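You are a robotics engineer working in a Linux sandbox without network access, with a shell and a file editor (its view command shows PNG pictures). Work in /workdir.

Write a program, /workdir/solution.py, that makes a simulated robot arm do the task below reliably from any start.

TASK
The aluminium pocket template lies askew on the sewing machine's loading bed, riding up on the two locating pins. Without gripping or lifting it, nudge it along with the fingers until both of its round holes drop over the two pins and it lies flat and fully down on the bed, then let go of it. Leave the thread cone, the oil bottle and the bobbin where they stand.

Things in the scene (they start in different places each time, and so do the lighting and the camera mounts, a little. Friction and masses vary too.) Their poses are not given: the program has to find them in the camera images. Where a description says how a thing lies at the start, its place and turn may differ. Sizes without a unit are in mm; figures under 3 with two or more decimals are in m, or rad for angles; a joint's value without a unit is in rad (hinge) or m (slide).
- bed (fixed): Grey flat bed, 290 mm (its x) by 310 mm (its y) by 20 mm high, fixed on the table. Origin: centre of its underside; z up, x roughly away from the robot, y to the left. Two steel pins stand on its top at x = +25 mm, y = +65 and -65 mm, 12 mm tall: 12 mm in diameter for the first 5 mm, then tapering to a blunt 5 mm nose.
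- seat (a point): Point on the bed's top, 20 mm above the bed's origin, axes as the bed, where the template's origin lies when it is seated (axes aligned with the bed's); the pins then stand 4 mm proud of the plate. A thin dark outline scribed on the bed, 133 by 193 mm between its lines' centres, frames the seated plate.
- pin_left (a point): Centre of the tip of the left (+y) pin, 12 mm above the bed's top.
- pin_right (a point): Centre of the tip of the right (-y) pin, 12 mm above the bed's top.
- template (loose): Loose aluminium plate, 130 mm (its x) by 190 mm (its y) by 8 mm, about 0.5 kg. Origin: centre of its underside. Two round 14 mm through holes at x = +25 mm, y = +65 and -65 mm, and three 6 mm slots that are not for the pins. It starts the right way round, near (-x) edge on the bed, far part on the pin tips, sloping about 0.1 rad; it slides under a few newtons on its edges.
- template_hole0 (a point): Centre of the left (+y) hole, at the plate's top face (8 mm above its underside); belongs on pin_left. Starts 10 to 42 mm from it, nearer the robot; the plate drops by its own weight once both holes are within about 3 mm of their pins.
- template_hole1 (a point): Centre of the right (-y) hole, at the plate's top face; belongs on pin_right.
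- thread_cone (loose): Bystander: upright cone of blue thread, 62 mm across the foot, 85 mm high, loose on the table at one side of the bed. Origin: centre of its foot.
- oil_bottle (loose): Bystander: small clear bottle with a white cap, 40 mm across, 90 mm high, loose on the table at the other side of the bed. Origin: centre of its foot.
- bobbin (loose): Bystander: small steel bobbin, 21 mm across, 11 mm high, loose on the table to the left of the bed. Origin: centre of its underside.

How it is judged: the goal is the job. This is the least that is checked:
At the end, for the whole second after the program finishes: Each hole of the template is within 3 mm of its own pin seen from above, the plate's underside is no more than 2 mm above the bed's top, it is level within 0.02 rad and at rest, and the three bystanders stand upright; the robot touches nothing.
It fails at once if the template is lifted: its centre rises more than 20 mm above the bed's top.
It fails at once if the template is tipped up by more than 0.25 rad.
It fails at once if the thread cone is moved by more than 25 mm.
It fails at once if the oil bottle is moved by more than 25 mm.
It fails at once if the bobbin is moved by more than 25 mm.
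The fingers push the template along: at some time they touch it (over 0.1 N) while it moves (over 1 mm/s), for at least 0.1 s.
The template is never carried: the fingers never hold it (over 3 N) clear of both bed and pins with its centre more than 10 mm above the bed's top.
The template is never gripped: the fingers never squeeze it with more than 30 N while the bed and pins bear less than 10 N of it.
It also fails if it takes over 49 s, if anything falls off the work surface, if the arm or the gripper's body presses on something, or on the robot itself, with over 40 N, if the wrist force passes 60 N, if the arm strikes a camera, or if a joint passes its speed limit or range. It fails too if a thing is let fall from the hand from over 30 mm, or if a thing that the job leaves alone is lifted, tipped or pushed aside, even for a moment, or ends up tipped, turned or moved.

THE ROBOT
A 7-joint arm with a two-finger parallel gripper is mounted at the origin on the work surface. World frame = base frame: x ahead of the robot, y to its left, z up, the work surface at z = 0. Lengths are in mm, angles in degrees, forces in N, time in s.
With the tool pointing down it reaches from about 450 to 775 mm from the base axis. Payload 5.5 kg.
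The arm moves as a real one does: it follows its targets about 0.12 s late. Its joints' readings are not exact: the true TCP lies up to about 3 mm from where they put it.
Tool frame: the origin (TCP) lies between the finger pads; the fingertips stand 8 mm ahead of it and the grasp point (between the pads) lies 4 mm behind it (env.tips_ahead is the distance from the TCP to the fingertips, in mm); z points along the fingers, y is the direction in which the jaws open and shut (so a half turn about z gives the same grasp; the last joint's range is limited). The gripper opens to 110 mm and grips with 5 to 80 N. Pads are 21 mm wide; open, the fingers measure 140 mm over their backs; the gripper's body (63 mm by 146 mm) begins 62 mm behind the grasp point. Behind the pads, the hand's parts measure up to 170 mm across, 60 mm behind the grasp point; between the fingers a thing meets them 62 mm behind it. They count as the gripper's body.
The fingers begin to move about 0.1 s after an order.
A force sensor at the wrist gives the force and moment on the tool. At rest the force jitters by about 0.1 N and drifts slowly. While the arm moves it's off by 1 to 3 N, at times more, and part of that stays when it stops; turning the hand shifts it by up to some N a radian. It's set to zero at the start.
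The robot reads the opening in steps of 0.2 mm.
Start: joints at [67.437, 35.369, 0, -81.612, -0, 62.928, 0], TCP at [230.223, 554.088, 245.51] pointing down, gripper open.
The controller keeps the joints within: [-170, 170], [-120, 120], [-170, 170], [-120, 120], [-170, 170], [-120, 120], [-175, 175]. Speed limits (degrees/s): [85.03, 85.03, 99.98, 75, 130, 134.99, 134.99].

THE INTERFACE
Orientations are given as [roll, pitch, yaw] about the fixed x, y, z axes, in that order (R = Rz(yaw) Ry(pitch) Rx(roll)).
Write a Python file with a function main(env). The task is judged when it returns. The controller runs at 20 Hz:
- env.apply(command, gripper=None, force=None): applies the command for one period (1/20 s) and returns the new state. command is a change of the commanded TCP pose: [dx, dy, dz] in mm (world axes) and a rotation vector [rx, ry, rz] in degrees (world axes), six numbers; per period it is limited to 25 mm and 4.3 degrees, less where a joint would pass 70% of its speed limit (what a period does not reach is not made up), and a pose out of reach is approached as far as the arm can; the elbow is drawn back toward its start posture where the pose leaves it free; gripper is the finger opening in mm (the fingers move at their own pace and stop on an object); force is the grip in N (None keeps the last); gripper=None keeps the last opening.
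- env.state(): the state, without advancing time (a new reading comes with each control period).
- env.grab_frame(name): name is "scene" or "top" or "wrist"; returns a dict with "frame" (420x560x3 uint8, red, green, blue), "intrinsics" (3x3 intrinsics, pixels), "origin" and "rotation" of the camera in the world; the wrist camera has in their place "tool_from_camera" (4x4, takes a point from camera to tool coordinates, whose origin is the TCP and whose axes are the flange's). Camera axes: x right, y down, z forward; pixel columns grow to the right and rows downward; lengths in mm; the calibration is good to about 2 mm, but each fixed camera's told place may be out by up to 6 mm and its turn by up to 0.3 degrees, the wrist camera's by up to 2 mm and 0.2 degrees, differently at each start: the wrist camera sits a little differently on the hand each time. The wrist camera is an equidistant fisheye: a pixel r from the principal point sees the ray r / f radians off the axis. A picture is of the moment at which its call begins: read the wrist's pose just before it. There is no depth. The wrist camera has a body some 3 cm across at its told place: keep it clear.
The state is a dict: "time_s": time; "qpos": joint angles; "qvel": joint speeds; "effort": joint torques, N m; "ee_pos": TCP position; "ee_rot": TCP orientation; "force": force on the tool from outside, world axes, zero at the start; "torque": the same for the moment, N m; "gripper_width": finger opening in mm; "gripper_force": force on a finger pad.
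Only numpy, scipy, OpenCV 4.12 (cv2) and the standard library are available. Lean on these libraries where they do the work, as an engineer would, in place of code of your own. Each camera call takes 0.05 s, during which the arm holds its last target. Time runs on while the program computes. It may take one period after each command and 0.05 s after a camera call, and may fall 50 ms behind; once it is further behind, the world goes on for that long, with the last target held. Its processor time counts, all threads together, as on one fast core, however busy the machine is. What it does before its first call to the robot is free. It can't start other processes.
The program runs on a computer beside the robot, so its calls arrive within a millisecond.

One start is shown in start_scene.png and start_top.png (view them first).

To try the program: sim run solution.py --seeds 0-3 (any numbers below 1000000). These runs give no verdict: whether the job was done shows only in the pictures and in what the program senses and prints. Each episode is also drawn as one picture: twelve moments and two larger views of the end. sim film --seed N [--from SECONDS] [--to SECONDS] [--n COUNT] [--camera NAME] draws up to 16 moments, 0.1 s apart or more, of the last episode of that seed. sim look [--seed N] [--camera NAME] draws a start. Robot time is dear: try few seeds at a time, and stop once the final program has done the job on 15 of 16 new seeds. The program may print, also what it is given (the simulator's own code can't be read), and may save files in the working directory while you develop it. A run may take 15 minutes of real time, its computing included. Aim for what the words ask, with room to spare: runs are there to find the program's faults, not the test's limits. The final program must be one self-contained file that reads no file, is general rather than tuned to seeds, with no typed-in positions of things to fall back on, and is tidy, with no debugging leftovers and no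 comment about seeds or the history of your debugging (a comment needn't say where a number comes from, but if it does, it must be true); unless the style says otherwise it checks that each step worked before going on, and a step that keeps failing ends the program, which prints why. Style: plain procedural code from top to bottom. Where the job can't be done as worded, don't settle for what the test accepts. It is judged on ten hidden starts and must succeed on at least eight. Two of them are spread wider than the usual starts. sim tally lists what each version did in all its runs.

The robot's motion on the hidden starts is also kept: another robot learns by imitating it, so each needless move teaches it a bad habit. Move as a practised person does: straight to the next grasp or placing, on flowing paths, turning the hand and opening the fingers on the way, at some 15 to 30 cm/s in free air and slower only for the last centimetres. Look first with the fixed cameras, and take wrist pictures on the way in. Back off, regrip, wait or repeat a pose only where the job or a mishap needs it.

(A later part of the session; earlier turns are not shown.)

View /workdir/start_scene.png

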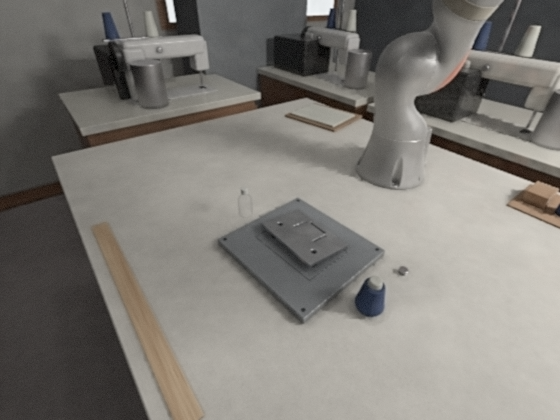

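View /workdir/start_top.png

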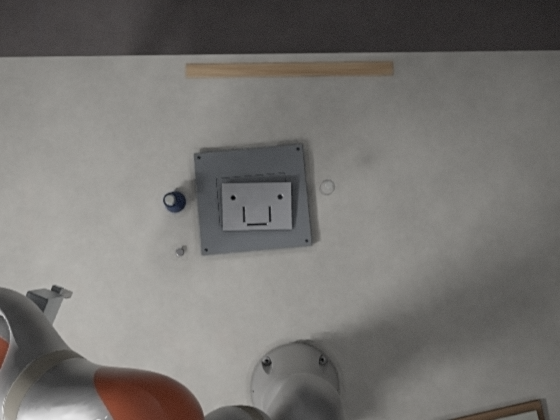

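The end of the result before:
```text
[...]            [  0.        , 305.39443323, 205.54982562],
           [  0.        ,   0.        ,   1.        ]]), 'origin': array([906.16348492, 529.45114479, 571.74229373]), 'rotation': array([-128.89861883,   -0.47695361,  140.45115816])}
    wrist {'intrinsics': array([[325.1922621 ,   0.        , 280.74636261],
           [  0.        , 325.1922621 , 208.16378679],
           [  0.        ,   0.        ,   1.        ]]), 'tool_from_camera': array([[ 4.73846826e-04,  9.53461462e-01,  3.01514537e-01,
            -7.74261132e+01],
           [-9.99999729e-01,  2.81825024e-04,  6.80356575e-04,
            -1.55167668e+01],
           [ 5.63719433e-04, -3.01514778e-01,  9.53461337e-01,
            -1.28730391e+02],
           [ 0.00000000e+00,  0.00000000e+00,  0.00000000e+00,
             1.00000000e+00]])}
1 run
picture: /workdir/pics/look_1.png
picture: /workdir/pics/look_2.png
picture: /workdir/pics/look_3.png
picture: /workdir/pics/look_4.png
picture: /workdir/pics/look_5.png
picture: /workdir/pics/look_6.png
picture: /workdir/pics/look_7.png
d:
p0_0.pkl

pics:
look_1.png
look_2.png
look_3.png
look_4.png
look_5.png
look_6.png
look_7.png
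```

```bash
cd /workdir; python3 -c "
import cv2,numpy as np
ims=[cv2.imread(f'pics/look_{i}.png') for i in range(1,7)]
print(ims[0].shape)
c=[cv2.resize(i[100:300,140:380],None,fx=2.5,fy=2.5,interpolation=cv2.INTER_CUBIC) for i in ims]
cv2.imwrite('d/m.png',np.vstack([np.hstack(c[:3]),np.hstack(c[3:])]))"
```

View /workdir/d/m.png

View /workdir/pics/look_7.png

```text
(420, 560, 3)
```

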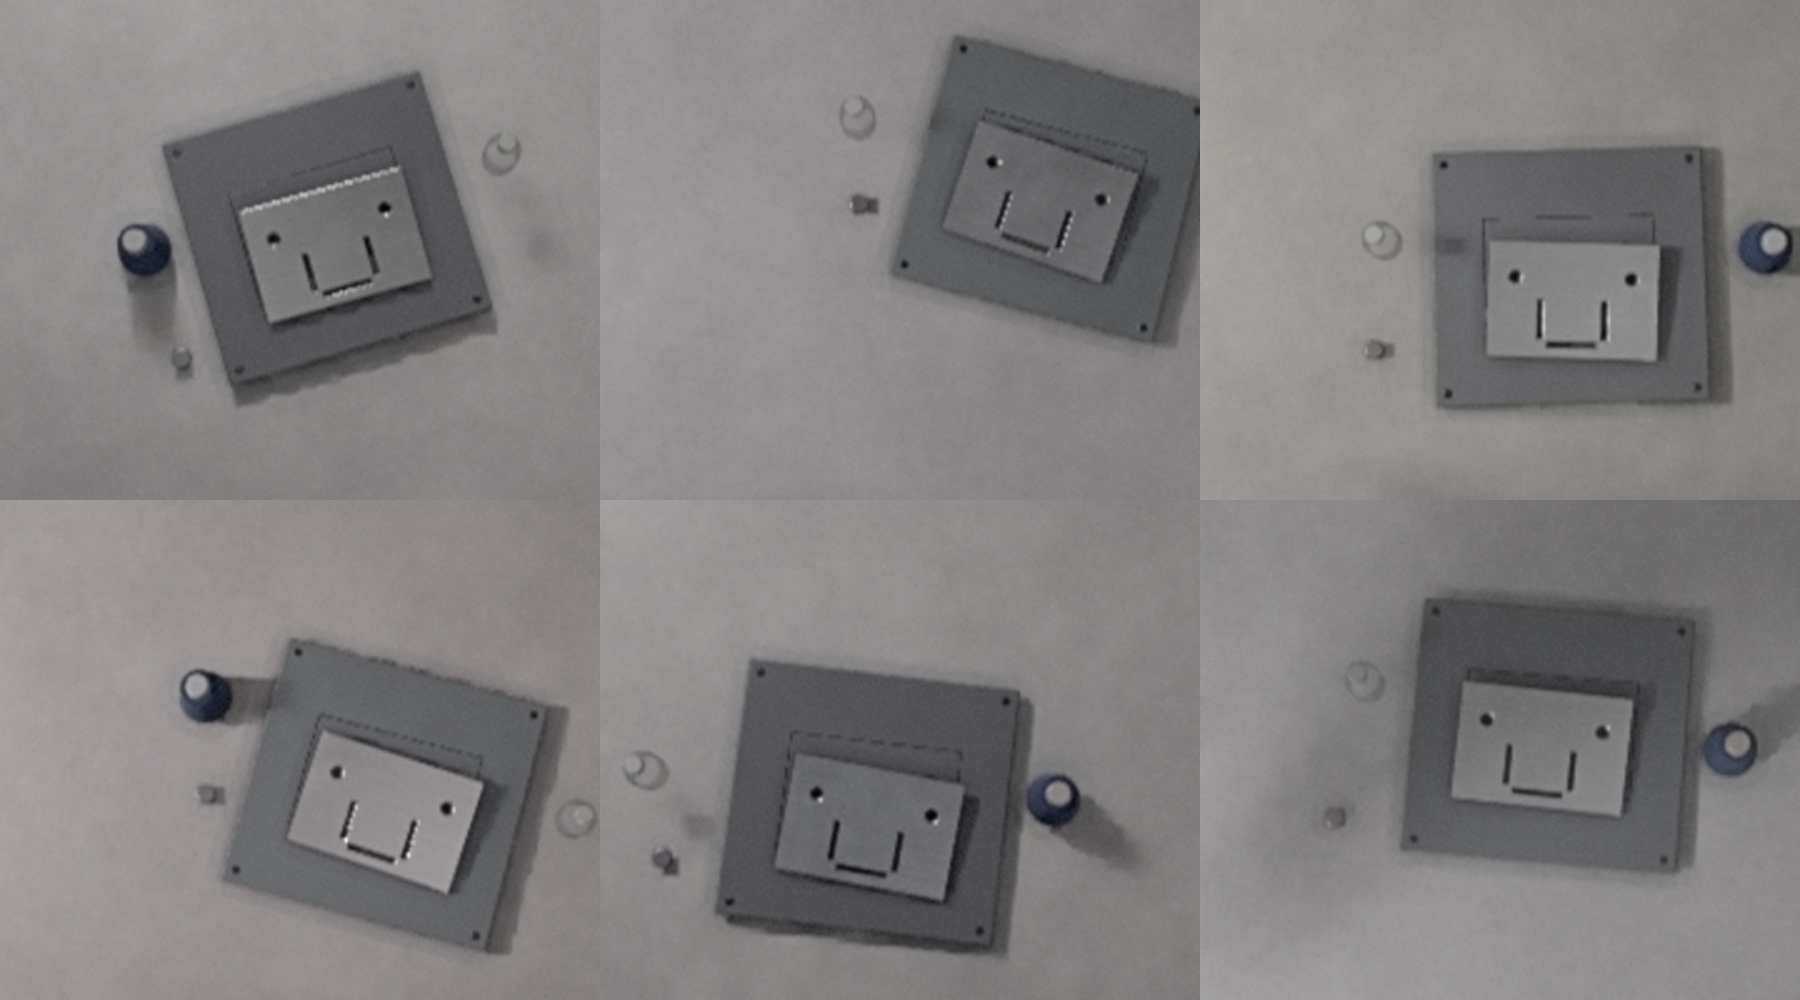

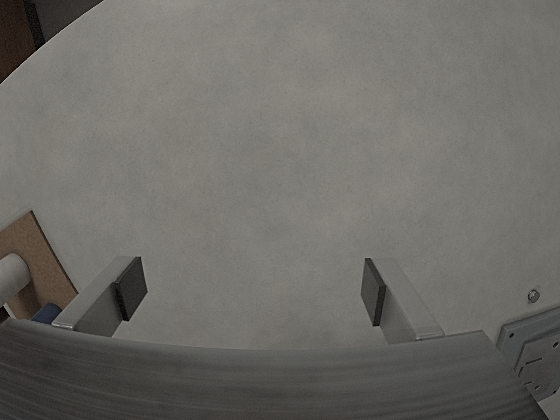

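```bash
cd /workdir; cat > a0.py <<'E'
import pickle,cv2,numpy as np
from scipy.spatial.transform import Rotation as Ro
s,fr=pickle.load(open('d/p0_0.pkl','rb'))
f=fr['top'];R=Ro.from_euler('xyz',f['rotation'],degrees=True).as_matrix()
X,Y=np.meshgrid(np.arange(820,380,-.5),np.arange(340,-220,-.5),indexing='ij')
P=(np.stack([X,Y,0*X+20],-1)-f['origin'])@R
uv=P@f['intrinsics'].T;uv=(uv[...,:2]/uv[...,2:]).astype('f4')
cv2.imwrite('d/m.png',cv2.remap(f['frame'][...,::-1],uv,None,cv2.INTER_CUBIC))
E
python3 a0.py
```

View /workdir/d/m.png

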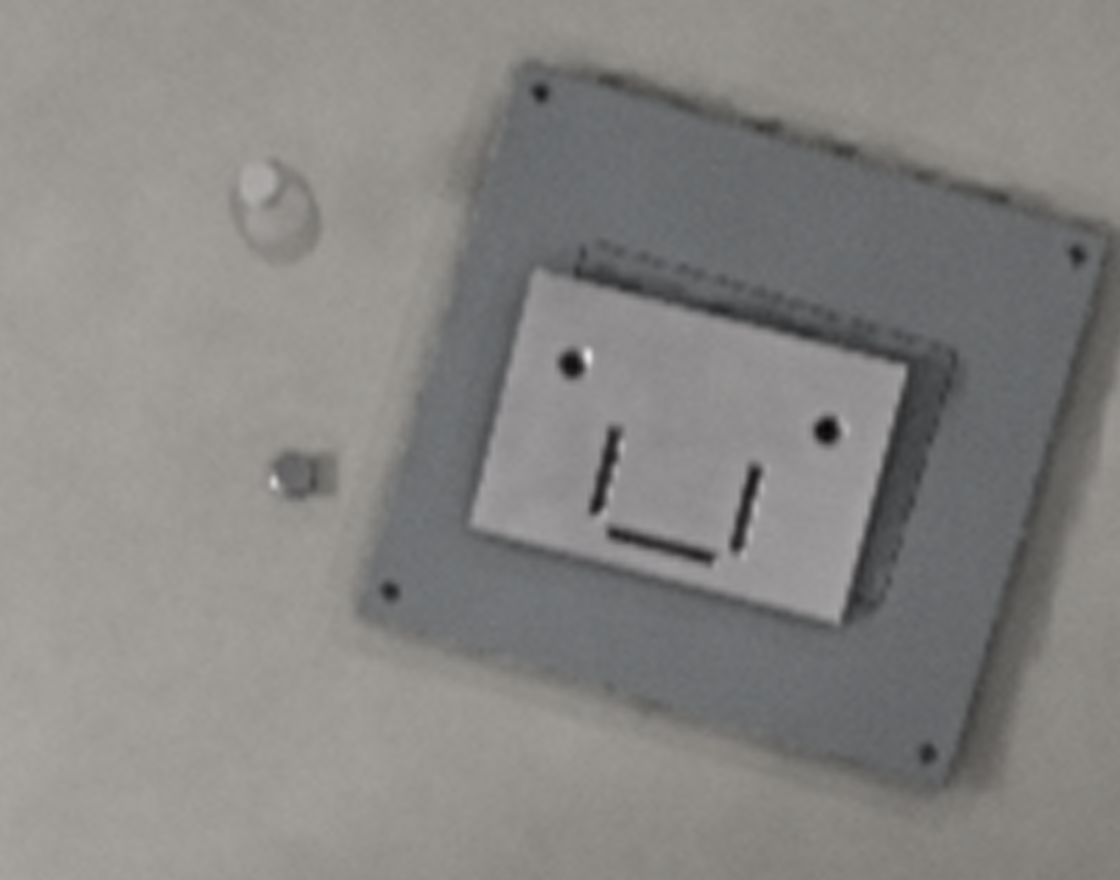

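```bash
cd /workdir; cat > p1.py <<'E'
import numpy as np, pickle
from scipy.spatial.transform import Rotation as Ro
def main(env):
    log=[];tr=[]
    s=env.state(); cp=s['ee_pos'].copy(); cR=Ro.from_euler('xyz',s['ee_rot'],degrees=True)
    B=np.array([608.5,-27,20]);RB=Ro.from_euler('z',-16.7,degrees=True)
    def snap(tag):
        s=env.state();log.append((tag,s,env.grab_frame('wrist'),env.grab_frame('top')))
    def go(p,yaw,T,g=None,guard=None,pics=0):
        nonlocal cp,cR
        p1=B+RB.apply(p)+[0,0,8];R1=Ro.from_euler('xyz',[180,0,180-16.7+yaw],degrees=True)
        p0=cp.copy();R0=cR;rv=(R1*R0.inv()).as_rotvec();n=int(T*20);f0=env.state()['force']
        for i in range(1,n+1):
            u=i/n;u=u*u*(3-2*u)
            q=p0+(p1-p0)*u;R=Ro.from_rotvec(rv*u)*R0
            s=env.apply(np.r_[q-cp,(R*cR.inv()).as_rotvec(degrees=True)],g);cp=q;cR=R;tr.append((s,q))
            if pics and i%pics==0: log.append(('mv',s,env.grab_frame('wrist'),None))
            if guard and s['force'][2]-f0[2]>guard: print('contact',s['ee_pos'],q);break
    def wait(n):
        for i in range(n): tr.append((env.apply(np.zeros(6)),cp))
    go([-40,60,150],0,3,0,pics=10);wait(5);snap('high')
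    go([-15,145,60],0,1);wait(5);snap('side hi')
    go([-15,145,8],0,.7);wait(5);snap('side')
    go([-15,120,8],0,1);wait(5);snap('side pushed')
    go([-15,130,45],0,.5);go([-112,8,45],2,1.,110);wait(5);snap('near hi')
    go([-112,8,6],2,.7);wait(5);snap('near')
    go([-112,8,-4],2,2.5,guard=4);wait(2)
    z=cp[2]-28
    go([-112,8,z+5],2,.3);wait(3);snap('near low')
    go([-92,8,z+5],2,1);wait(5);snap('touch')
    go([-78,-3,z+5],0,1.5,pics=6);wait(5);snap('pushed')
    go([-73,-5,z+5],0,1,pics=5);wait(5);snap('pushed2')
    pickle.dump((log,tr),open('d/p1.pkl','wb'))
E
sim run p1.py --seeds 0; cat > a1.py <<'E'
import pickle,cv2,numpy as np
log,tr=pickle.load(open('d/p1.pkl','rb'))
ims=[]
for t,s,w,_ in log:
    if t!='mv' or len(ims)<3 and s['time_s']>1.9:
        i=w['frame'][...,::-1].copy();cv2.putText(i,t,(5,15),0,.5,(0,255,255));ims.append(i)
print(len(ims))
ims=ims[1:13]
cv2.imwrite('d/m.png',np.vstack([np.hstack(ims[i:i+3]) for i in range(0,12,3)]))
np.set_printoptions(precision=1,suppress=True,linewidth=200)
for s,q in tr[::3]: print('%.2f'%s['time_s'],s['ee_pos'],q-s['ee_pos'],s['force'],s['gripper_width'])
E
python3 a1.py
```

View /workdir/d/m.png

```text
seed 0: stopped at 16.88 s: the force at the wrist passed 60 N (16.88 s)
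  peaks (forces smoothed over 0.04 s; joint_speed as a share of its limit): {'wrist_N': 60.21, 'joint_speed': 0.53}
  printed:
    contact [503.52619559  12.8425939   29.05155191] [503.52276474  12.84695818  28.40128   ]
seed 0 drawn, picture: /workdir/pics/film_2_0.png
1 run
Traceback (most recent call last):
  File "/workdir/a1.py", line 2, in <module>
    log,tr=pickle.load(open('d/p1.pkl','rb'))
                       ~~~~^^^^^^^^^^^^^^^^^
FileNotFoundError: [Errno 2] No such file or directory: 'd/p1.pkl'
```

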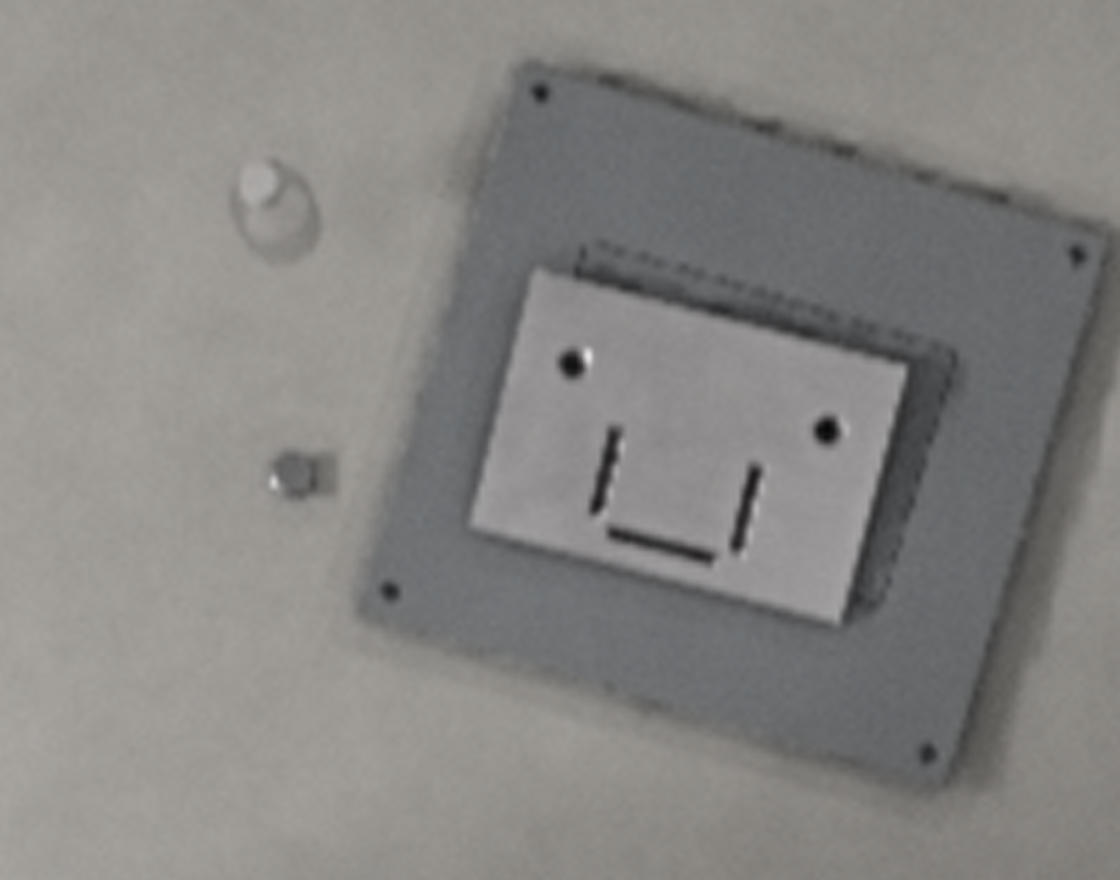

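View /workdir/pics/film_2_0.png

```bash
cd /workdir; sim film --seed 0 --from 3 --to 16.8 --n 16 --camera wrist
```

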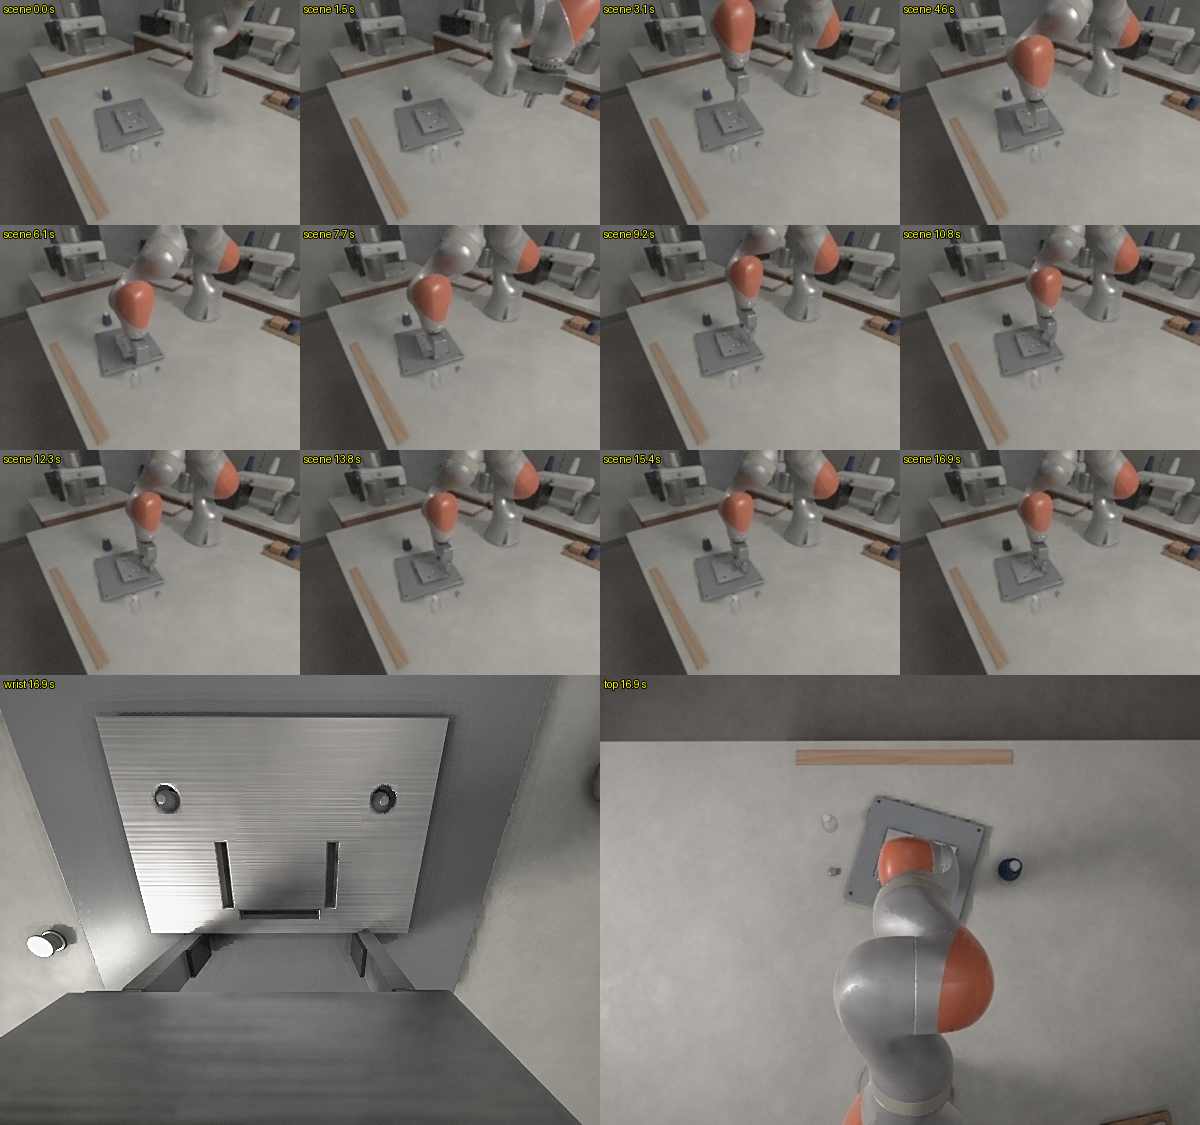

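```text
picture: /workdir/pics/part_0_0.png
```

View /workdir/pics/part_0_0.png

```bash
cd /workdir; python3 - <<'E'
s=open('p1.py').read()
s=s.replace("            if guard and","            if np.linalg.norm(s['force']-f0)>12: print('force',s['ee_pos'],q);break\n            if guard and")
s=s.replace("go([-78,-3,z+5],0,1.5,pics=6)","go([-80,0,z+5],0,1.5,pics=3)").replace("go([-73,-5,z+5],0,1,pics=5)","go([-77,-1,z+5],0,.6,pics=2)")
s=s.replace("    pickle.dump","    go([-86,-1,z+5],0,.4);go([-90,-1,60],0,.6);wait(4);snap('end')\n    pickle.dump")
open('p1.py','w').write(s)
E
sim run p1.py --seeds 0; python3 a1.py
```

View /workdir/d/m.png

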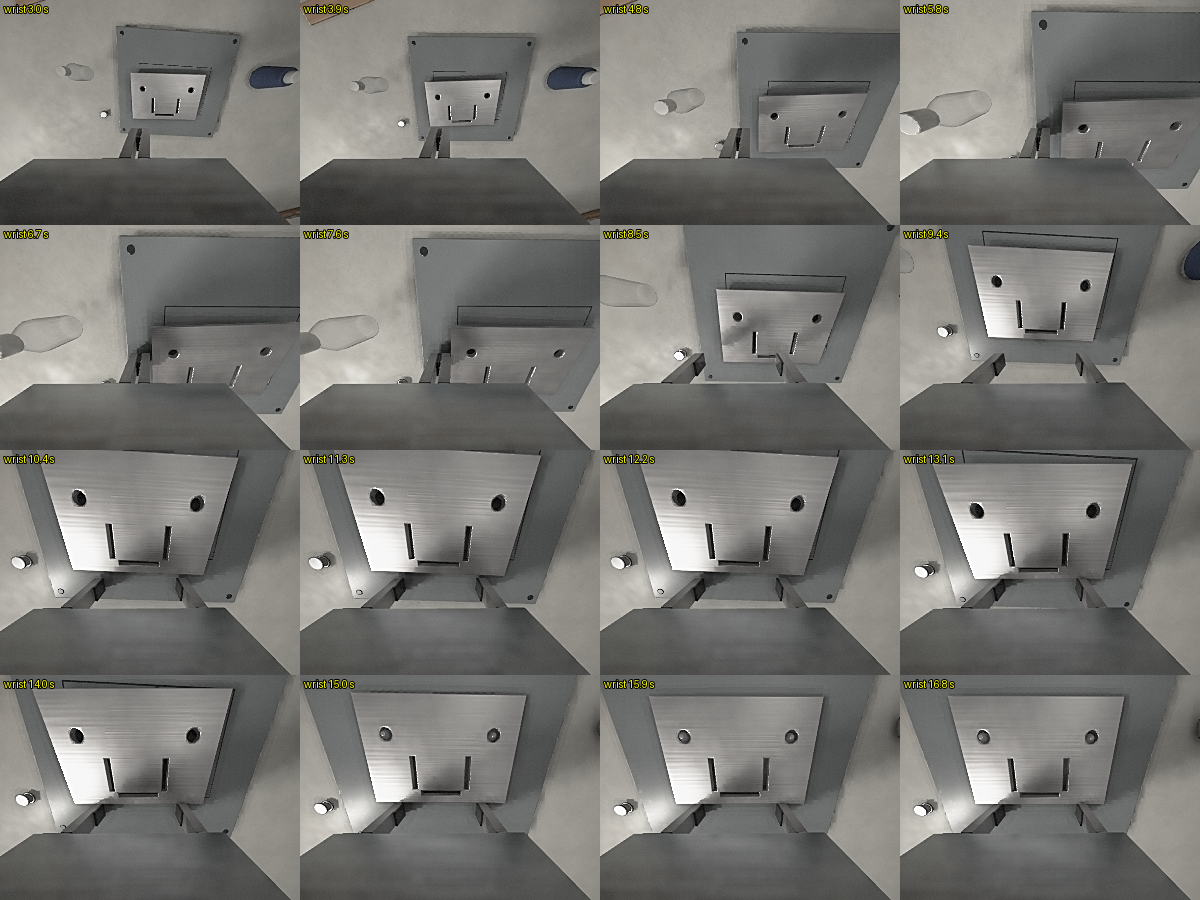

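```text
seed 0: ran (19.4 s)
  peaks (forces smoothed over 0.04 s; joint_speed as a share of its limit): {'wrist_N': 33.14, 'joint_speed': 0.53}
  printed:
    force [503.52619559  12.8425939   29.05155191] [503.52276474  12.84695818  28.40128   ]
    force [503.54078073  12.85135433  29.03799319] [503.52276474  12.84695818  29.6975763 ]
    force [533.54901131  -5.20472317  33.35972851] [531.73275816  -5.01275849  33.40128   ]
seed 0 drawn, picture: /workdir/pics/film_3_0.png
1 run
14
0.05 [230.2 554.1 245.5] [ 0.3 -0.4 -0.1] [-0.   0.1  0.1] 110.594
0.20 [231.6 552.1 245.2] [ 3.2 -4.5 -0.6] [-1.2  1.2 -0.1] 84.458
0.35 [237.3 544.  244.2] [ 6.4 -9.2 -1.2] [-0.4  2.   0.7] 23.716
0.50 [247.4 529.5 242.2] [  9.3 -13.4  -1.7] [-0.3  0.7  0.4] 0.968
0.70 [262.  508.6 239.5] [ 11.3 -16.3  -2.1] [-1.3  1.1  0.2] 0.484
0.85 [279.1 484.3 236.3] [ 13.8 -20.1  -2.6] [ 0.5 -0.6  0.2] 0.484
1.00 [299.5 455.2 232.5] [ 15.5 -22.7  -3. ] [ 0.9  0.3 -0.7] 0.484
1.20 [324.4 419.3 227.8] [ 14.6 -21.3  -2.8] [ 0.3  2.8 -0.1] 0.484
1.35 [346.9 387.4 223.5] [ 17.7 -26.   -3.4] [ 1.   0.5 -1.4] 0.484
1.50 [372.6 350.7 218.7] [ 18.4 -27.1  -3.5] [ 2.2  0.1 -0.1] 0.484
1.70 [405.  304.  212.6] [ 12.8 -18.8  -2.5] [ 2.3 -1.6 -0.1] 0.484
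1.85 [426.1 273.8 208.5] [ 18.2 -26.7  -3.5] [ 3.1 -1.3 -0.5] 0.484
2.00 [452.2 236.5 203.6] [ 18.  -26.5  -3.5] [ 3.  -2.4  0.2] 0.484
2.15 [477.6 200.  198.8] [ 17.2 -25.3  -3.3] [ 2.5 -2.  -0.6] 0.484
2.35 [502.6 164.  194. ] [ 15.1 -22.   -2.8] [ 2.6 -1.9 -0.2] 0.484
2.50 [523.9 133.5 190.1] [ 14.3 -20.9  -2.8] [ 3.  -3.6 -0.4] 0.484
2.65 [543.5 105.3 186.4] [ 12.3 -18.   -2.4] [ 4. -4. -0.] 0.484
2.85 [561.7  78.9 182.9] [  8.4 -12.1  -1.6] [ 2.8 -3.5  0.4] 0.484
3.00 [573.3  62.4 180.7] [  7.1 -10.3  -1.4] [ 3.2 -5.9  0.2] 0.484
3.15 [582.2  49.4 179. ] [ 4.1 -5.8 -0.8] [ 4.  -4.9 -0.6] 0.484
3.35 [587.1  42.4 178. ] [ 0.3 -0.4 -0. ] [ 3.4 -4.9  0.1] 0.484
3.50 [587.4  42.  178. ] [ 0. -0.  0.] [ 3.2 -4.1 -0.1] 0.484
3.75 [587.6  42.2 177.7] [ 1.2  1.9 -2.3] [ 2.9 -4.8  0.3] 0.484
3.90 [590.7  46.7 172.3] [ 4.3  6.9 -8.3] [ 3.  -5.5  0.3] 0.484
4.05 [597.9  57.7 158.9] [  6.5  10.4 -12.6] [ 3.2 -4.9  0.6] 0.484
4.20 [607.8  72.9 140.5] [  7.4  11.7 -14.2] [ 3.8 -5.1  0.8] 0.484
4.35 [618.4  89.2 120.7] [  7.   11.  -13.3] [ 3.6 -4.8 -0.9] 0.484
4.50 [627.7 103.7 103.2] [ 5.2  8.  -9.7] [ 3.8 -3.8 -1. ] 0.484
4.65 [633.8 113.2  91.6] [ 2.   2.9 -3.6] [ 4.2 -3.4 -1.3] 0.484
4.80 [635.6 116.   88.2] [ 0.2  0.2 -0.2] [ 3.5 -4.1 -0.5] 0.484
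5.05 [635.8 116.2  88. ] [ 0.   0.  -0.7] [ 3.1 -4.4  0.2] 0.484
5.20 [635.9 116.2  84.7] [-0.1 -0.  -7. ] [ 3.2 -4.8  0.6] 0.484
5.35 [635.9 116.2  73.1] [ -0.1  -0.  -11.1] [ 3.5 -4.1  1.2] 0.484
5.50 [635.9 116.2  57.2] [ -0.1   0.  -10.9] [ 2.8 -4.8 -0.3] 0.484
5.65 [635.7 116.2  43.2] [ 0.1  0.  -6.4] [ 2.9 -4.2 -0.5] 0.484
5.80 [635.7 116.2  36.7] [ 0.1  0.  -0.7] [ 3.4 -4.2 -0.7] 0.484
5.95 [635.8 116.2  36. ] [ 0.  0. -0.] [ 3.5 -4.3 -0.1] 0.484
6.20 [635.7 115.9  36. ] [-0.3 -1.2  0. ] [ 3.5 -4.   0.1] 0.484
6.35 [635.  113.7  36. ] [-0.8 -2.7  0. ] [ 3.4 -4.   0.3] 0.484
6.50 [633.8 109.6  36. ] [-1.1 -3.6  0. ] [ 3.  -4.1 -0.1] 0.484
6.65 [632.3 104.4  36. ] [-1.1 -3.7  0. ] [ 3.6 -4.3 -0.2] 0.484
6.80 [630.8  99.3  36. ] [-1.  -3.3 -0. ] [ 3.  -3.7 -0.1] 0.484
6.95 [629.5  95.1  36. ] [-0.7 -2.1 -0. ] [ 3.4 -3.8  0.5] 0.484
7.10 [628.8  92.7  36. ] [-0.2 -0.5 -0. ] [ 3.4 -3.5 -0. ] 0.484
7.25 [628.6  92.3  36. ] [-0.  -0.1 -0. ] [ 3.4 -3.4 -0.3] 0.484
7.50 [628.6  92.4  36.4] [0.3 0.9 3.4] [ 3.3 -4.5 -0.9] 0.484
7.65 [629.1  94.3  44.2] [ 0.9  2.7 10.3] [ 2.8 -4.9 -1. ] 0.484
7.80 [630.4  98.2  59.1] [ 0.7  2.6 10. ] [ 3.6 -3.8  0.4] 0.484
7.95 [631.4 101.2  70.6] [-0.9 -0.1  2.4] [ 3.7 -3.6  1.3] 0.484
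8.10 [627.3  98.9  72.8] [-9.1 -6.3  0.2] [ 5.  -2.9  0.4] 26.378
8.25 [611.7  88.   72.9] [-16.2 -11.2   0.1] [ 4.6 -4.1 -0.1] 87.362
8.40 [587.4  71.   73. ] [-19.9 -13.6   0. ] [ 3.8 -4.3  0.8] 109.142
8.55 [559.4  51.4  73. ] [-19.8 -13.5   0. ] [ 3.4 -4.8 -0.4] 109.868
8.70 [532.9  33.   73. ] [-16.  -10.9   0. ] [ 2.7 -5.5  0.3] 110.11
8.85 [513.   19.2  73. ] [-8.5 -5.7  0. ] [ 1.6 -4.8 -0.7] 110.11
9.00 [504.5  13.4  73. ] [-1.  -0.6 -0. ] [ 2.5 -5.   0.2] 110.11
9.15 [503.6  12.9  73. ] [-0.1 -0.  -0. ] [ 3.3 -4.3 -0.1] 110.11
9.40 [503.6  12.8  72. ] [-0.1  0.  -3.6] [ 3.2 -4.3  1. ] 110.11
9.55 [503.6  12.8  65.2] [-0.1  0.  -7.6] [ 3.5 -4.2  0.4] 110.11
9.70 [503.6  12.8  54. ] [-0.1  0.  -8.6] [ 3.5 -4.2  0.1] 110.11
9.85 [503.5  12.8  42.5] [ 0.   0.  -6.3] [ 3.4 -4.1 -0. ] 110.11
10.00 [503.4  12.8  35.4] [ 0.1  0.  -1.4] [ 3.3 -4.  -1. ] 110.11
10.15 [503.5  12.8  34.1] [ 0.   0.  -0.1] [ 3.4 -4.  -0.1] 110.11
10.40 [503.5  12.8  34. ] [ 0.  0. -0.] [ 3.3 -4.   0.2] 110.11
10.55 [503.5  12.9  33.9] [-0.  -0.  -0.2] [ 3.5 -4.   0.1] 110.11
10.70 [503.5  12.8  33.6] [-0.   0.  -0.3] [ 3.6 -4.1  0.1] 110.11
10.85 [503.5  12.8  33.1] [-0.   0.  -0.4] [ 3.2 -4.1  0.1] 110.11
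11.00 [503.5  12.8  32.6] [-0.   0.  -0.5] [ 3.6 -4.1 -0.3] 110.11
11.15 [503.5  12.8  31.9] [-0.   0.  -0.5] [ 3.2 -4.1 -0.3] 110.11
11.30 [503.5  12.8  31.1] [ 0.   0.  -0.6] [ 3.2 -4.3  0.2] 110.11
11.45 [503.5  12.8  30.2] [-0.   0.  -0.6] [ 3.1 -4.2 -0.3] 110.11
11.60 [503.5  12.8  29.3] [ 0.  -0.  -0.6] [ 3.1 -4.1 -0. ] 110.11
11.75 [503.6  12.8  29. ] [-0.   0.  -0.6] [-6.  -6.9 32.7] 109.868
11.90 [503.5  12.8  29.2] [-0.   0.   0.5] [ 3.6 -4.2 -0.4] 109.868
12.15 [503.5  12.8  29.7] [ 0.1 -0.   0. ] [ 3.5 -4.1  0. ] 110.11
12.30 [504.1  12.6  29.8] [ 1.4 -0.4  0.3] [ 2.9 -3.9 -0.2] 110.11
12.45 [506.5  12.   30.3] [ 2.4 -0.7  0.5] [ 2.8 -4.   0.2] 110.11
12.60 [510.1  10.9  31. ] [ 3.  -0.9  0.6] [ 3.4 -3.6  0. ] 110.11
12.75 [514.2   9.6  31.8] [ 3.  -0.9  0.6] [ 2.1 -4.3 -0.3] 110.11
12.90 [518.2   8.4  32.5] [ 2.5 -0.7  0.5] [ 2.4 -3.8 -1. ] 110.11
13.05 [521.1   7.5  33.1] [ 1.4 -0.4  0.3] [ 2.7 -4.1 -0.9] 110.11
13.20 [522.4   7.1  33.3] [ 0.3 -0.   0.1] [ 2.6 -3.8 -0.8] 110.11
13.35 [522.5   7.1  33.3] [0.1 0.  0.1] [ 2.3 -4.2 -0.8] 110.11
13.60 [522.6   7.   33.3] [ 0.3 -0.2  0.1] [ 2.1 -3.9 -1. ] 110.11
13.80 [523.    6.6  33.4] [ 0.6 -0.6  0. ] [ 2.3 -3.7 -0.7] 110.11
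14.00 [523.9   5.6  33.4] [ 0.8 -0.9  0. ] [ 2.6 -3.1 -0.4] 110.11
14.20 [525.    4.3  33.4] [ 0.9 -1.1  0. ] [ 2.6 -3.2 -0.6] 110.11
14.40 [526.3   2.7  33.4] [ 1.  -1.2  0. ] [ 2.8 -3.7 -0.8] 110.11
14.60 [527.6   1.   33.4] [ 1.  -1.1  0.1] [ 2.6 -3.2 -0.7] 110.11
14.80 [529.   -0.6  33.4] [ 0.9 -1.   0. ] [ 2.5 -3.6 -0.8] 110.11
15.00 [530.1  -2.   33.4] [ 0.8 -0.9  0. ] [ 2.5 -3.8 -0.9] 110.11
15.20 [531.2  -3.2  33.4] [ 0.5 -0.5  0. ] [ 3.1 -4.5  0.2] 110.11
15.40 [531.7  -3.8  33.4] [ 0.1 -0.2  0. ] [ 3.2 -4.4  0. ] 110.11
15.60 [531.9  -4.   33.4] [0. 0. 0.] [ 3.1 -4.7  0.1] 110.11
15.85 [531.9  -4.   33.4] [ 0. -0.  0.] [ 3.2 -4.2  0.1] 110.11
16.05 [532.1  -4.2  33.4] [ 0.4 -0.3  0. ] [ 3.  -4.3 -0.1] 110.11
16.30 [533.   -4.8  33.4] [ 0.5 -0.3 -0. ] [ 3.4 -4.5 -0.2] 110.11
16.50 [533.6  -5.2  33.4] [ 0.7 -0.5  0. ] [-0.7 -0.2  2.8] 110.11
16.75 [533.8  -5.3  33.3] [ 0.6 -0.5  0.1] [-4.9  3.3  6.6] 110.11
16.90 [533.8  -5.3  33.3] [ 0.6 -0.5  0.1] [-4.8  3.3  6.7] 110.11
17.15 [533.8  -5.2  33.3] [-0.7 -0.2  0.1] [-1.8  1.9  4. ] 110.11
17.30 [532.1  -5.1  33.8] [-1.1  0.3  3.6] [ 2.8 -4.4 -1.2] 110.11
17.45 [530.1  -4.6  42.2] [-2.   0.6 11.7] [ 3.1 -4.5 -1.7] 110.11
17.60 [527.   -3.6  60. ] [-2.5  0.7 13.8] [ 3.3 -4.  -1. ] 110.11
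17.75 [523.9  -2.6  78.1] [-1.7  0.5  8.8] [ 3.  -4.3  0.9] 110.11
17.90 [522.4  -2.2  87. ] [-0.4  0.1  1. ] [ 3.3 -3.9  0.6] 110.11
```

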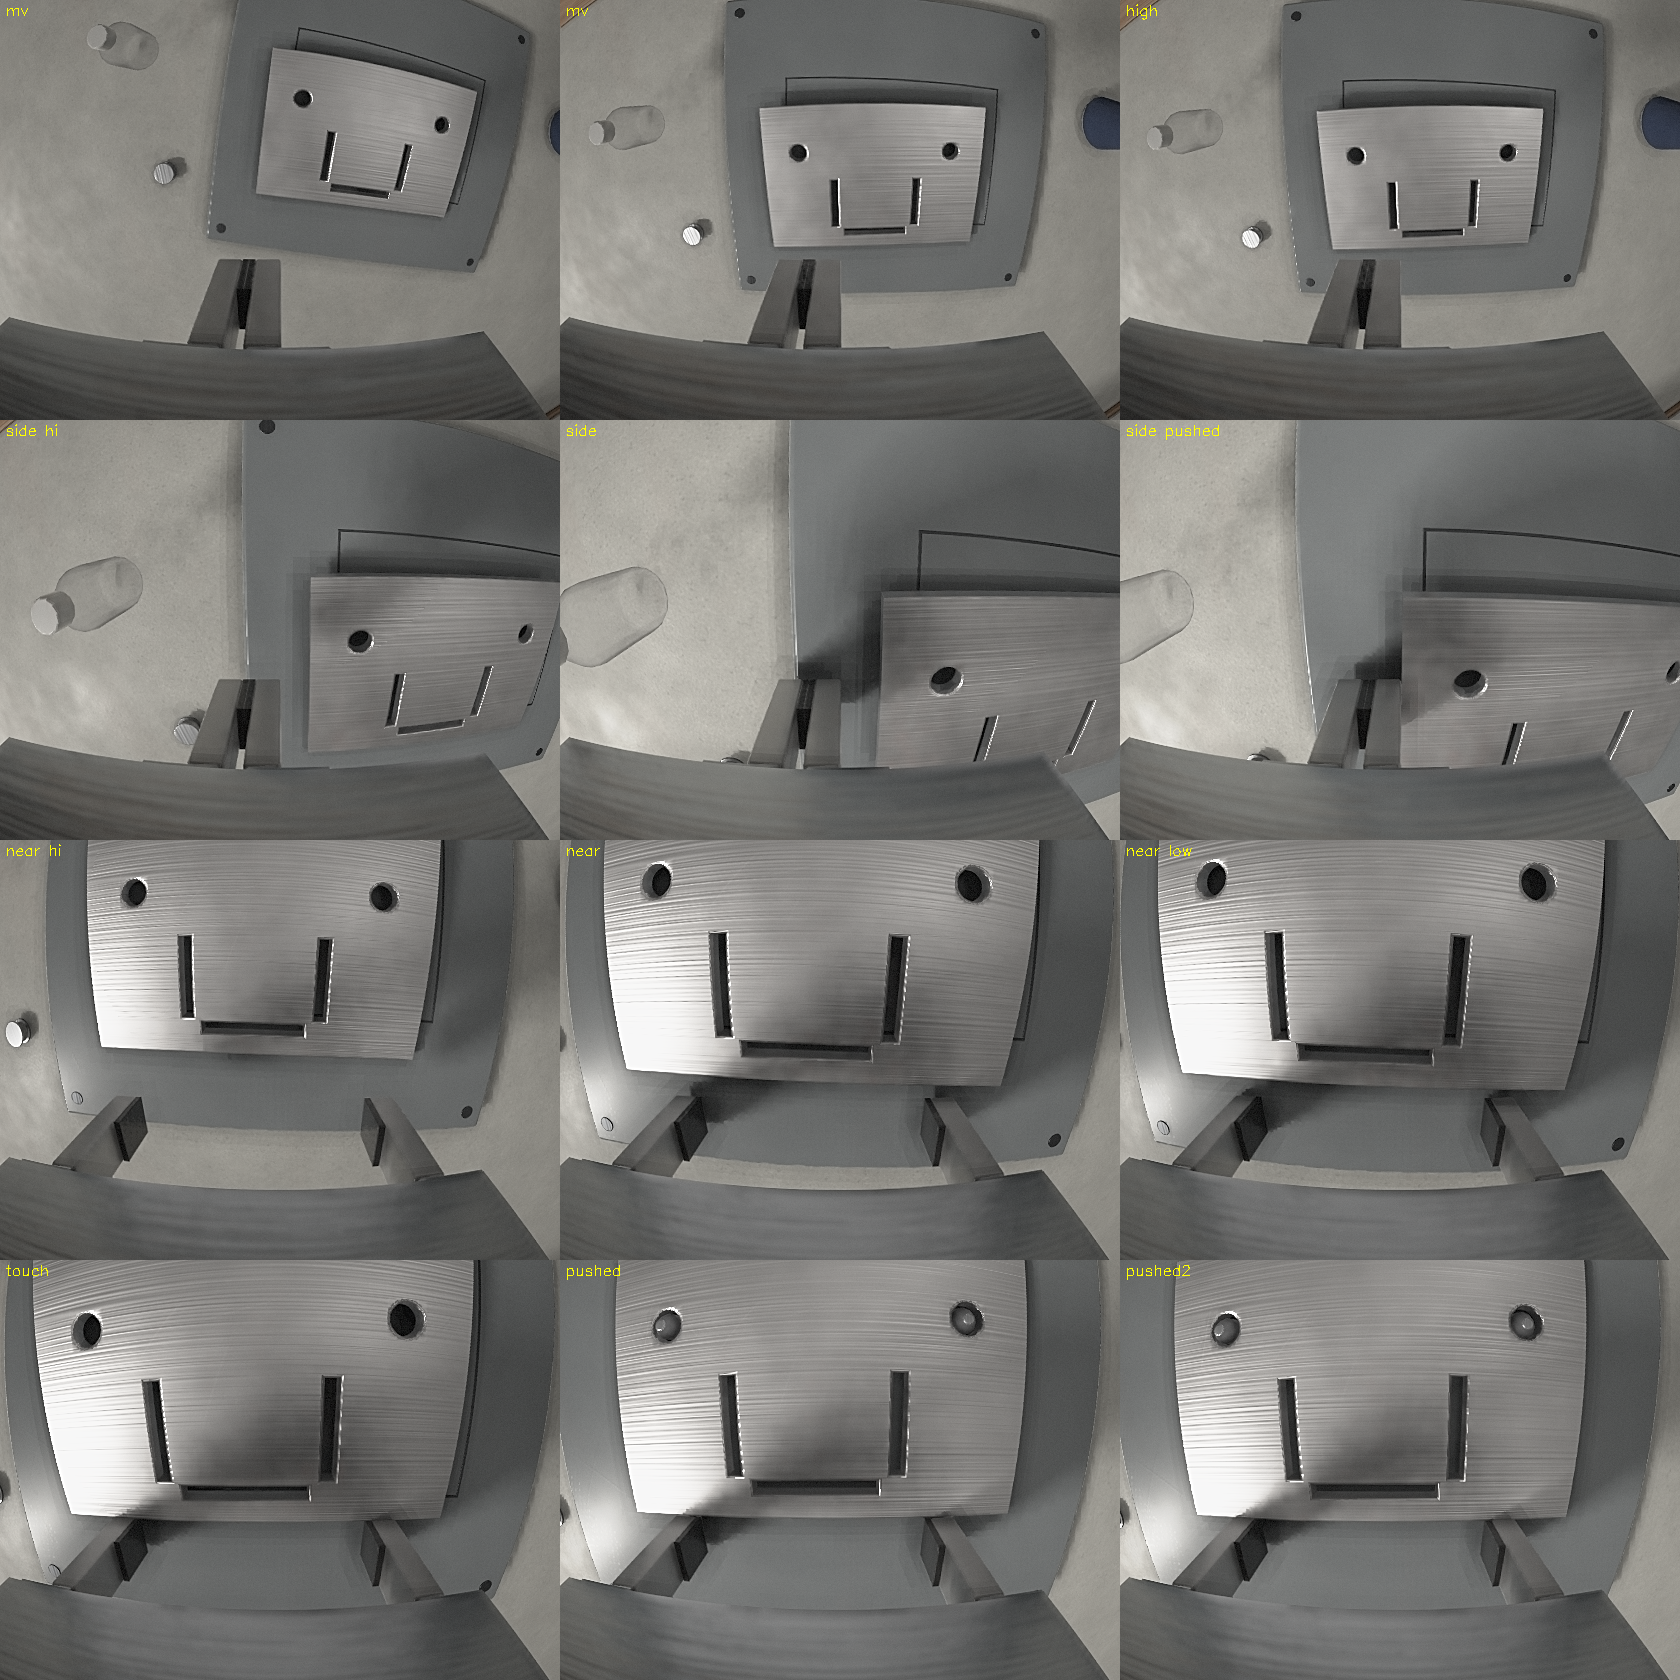

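```bash
cd /workdir; cat > a2.py <<'E'
import pickle,cv2,numpy as np
from scipy.spatial.transform import Rotation as Ro
log,tr=pickle.load(open('d/p1.pkl','rb'))
def rect(tag,z,sc=4,rx=160,ry=170):
    t,s,w,_=[l for l in log if l[0]==tag][0]
    T=np.eye(4);T[:3,:3]=Ro.from_euler('xyz',s['ee_rot'],degrees=True).as_matrix();T[:3,3]=s['ee_pos'];T=T@w['tool_from_camera']
    X,Y=np.meshgrid(np.arange(rx,-rx,-1/sc),np.arange(ry,-ry,-1/sc),indexing='ij')
    P=np.stack([X,Y,0*X+z],-1)@Ro.from_euler('z',-16.7,degrees=True).as_matrix().T+[608.5,-27,20]
    P=(P-T[:3,3])@T[:3,:3];r=np.hypot(P[...,0],P[...,1]);K=w['intrinsics']
    uv=(P[...,:2]*(np.arctan2(r,P[...,2])/r*K[0,0])[...,None]+K[:2,2]).astype('f4')
    return cv2.remap(w['frame'][...,::-1],uv,None,cv2.INTER_CUBIC)
cv2.imwrite('d/m.png',rect('high',0));cv2.imwrite('d/m2.png',rect('end',8,6,100,120))
E
python3 a2.py
```

View /workdir/d/m.png

View /workdir/d/m2.png

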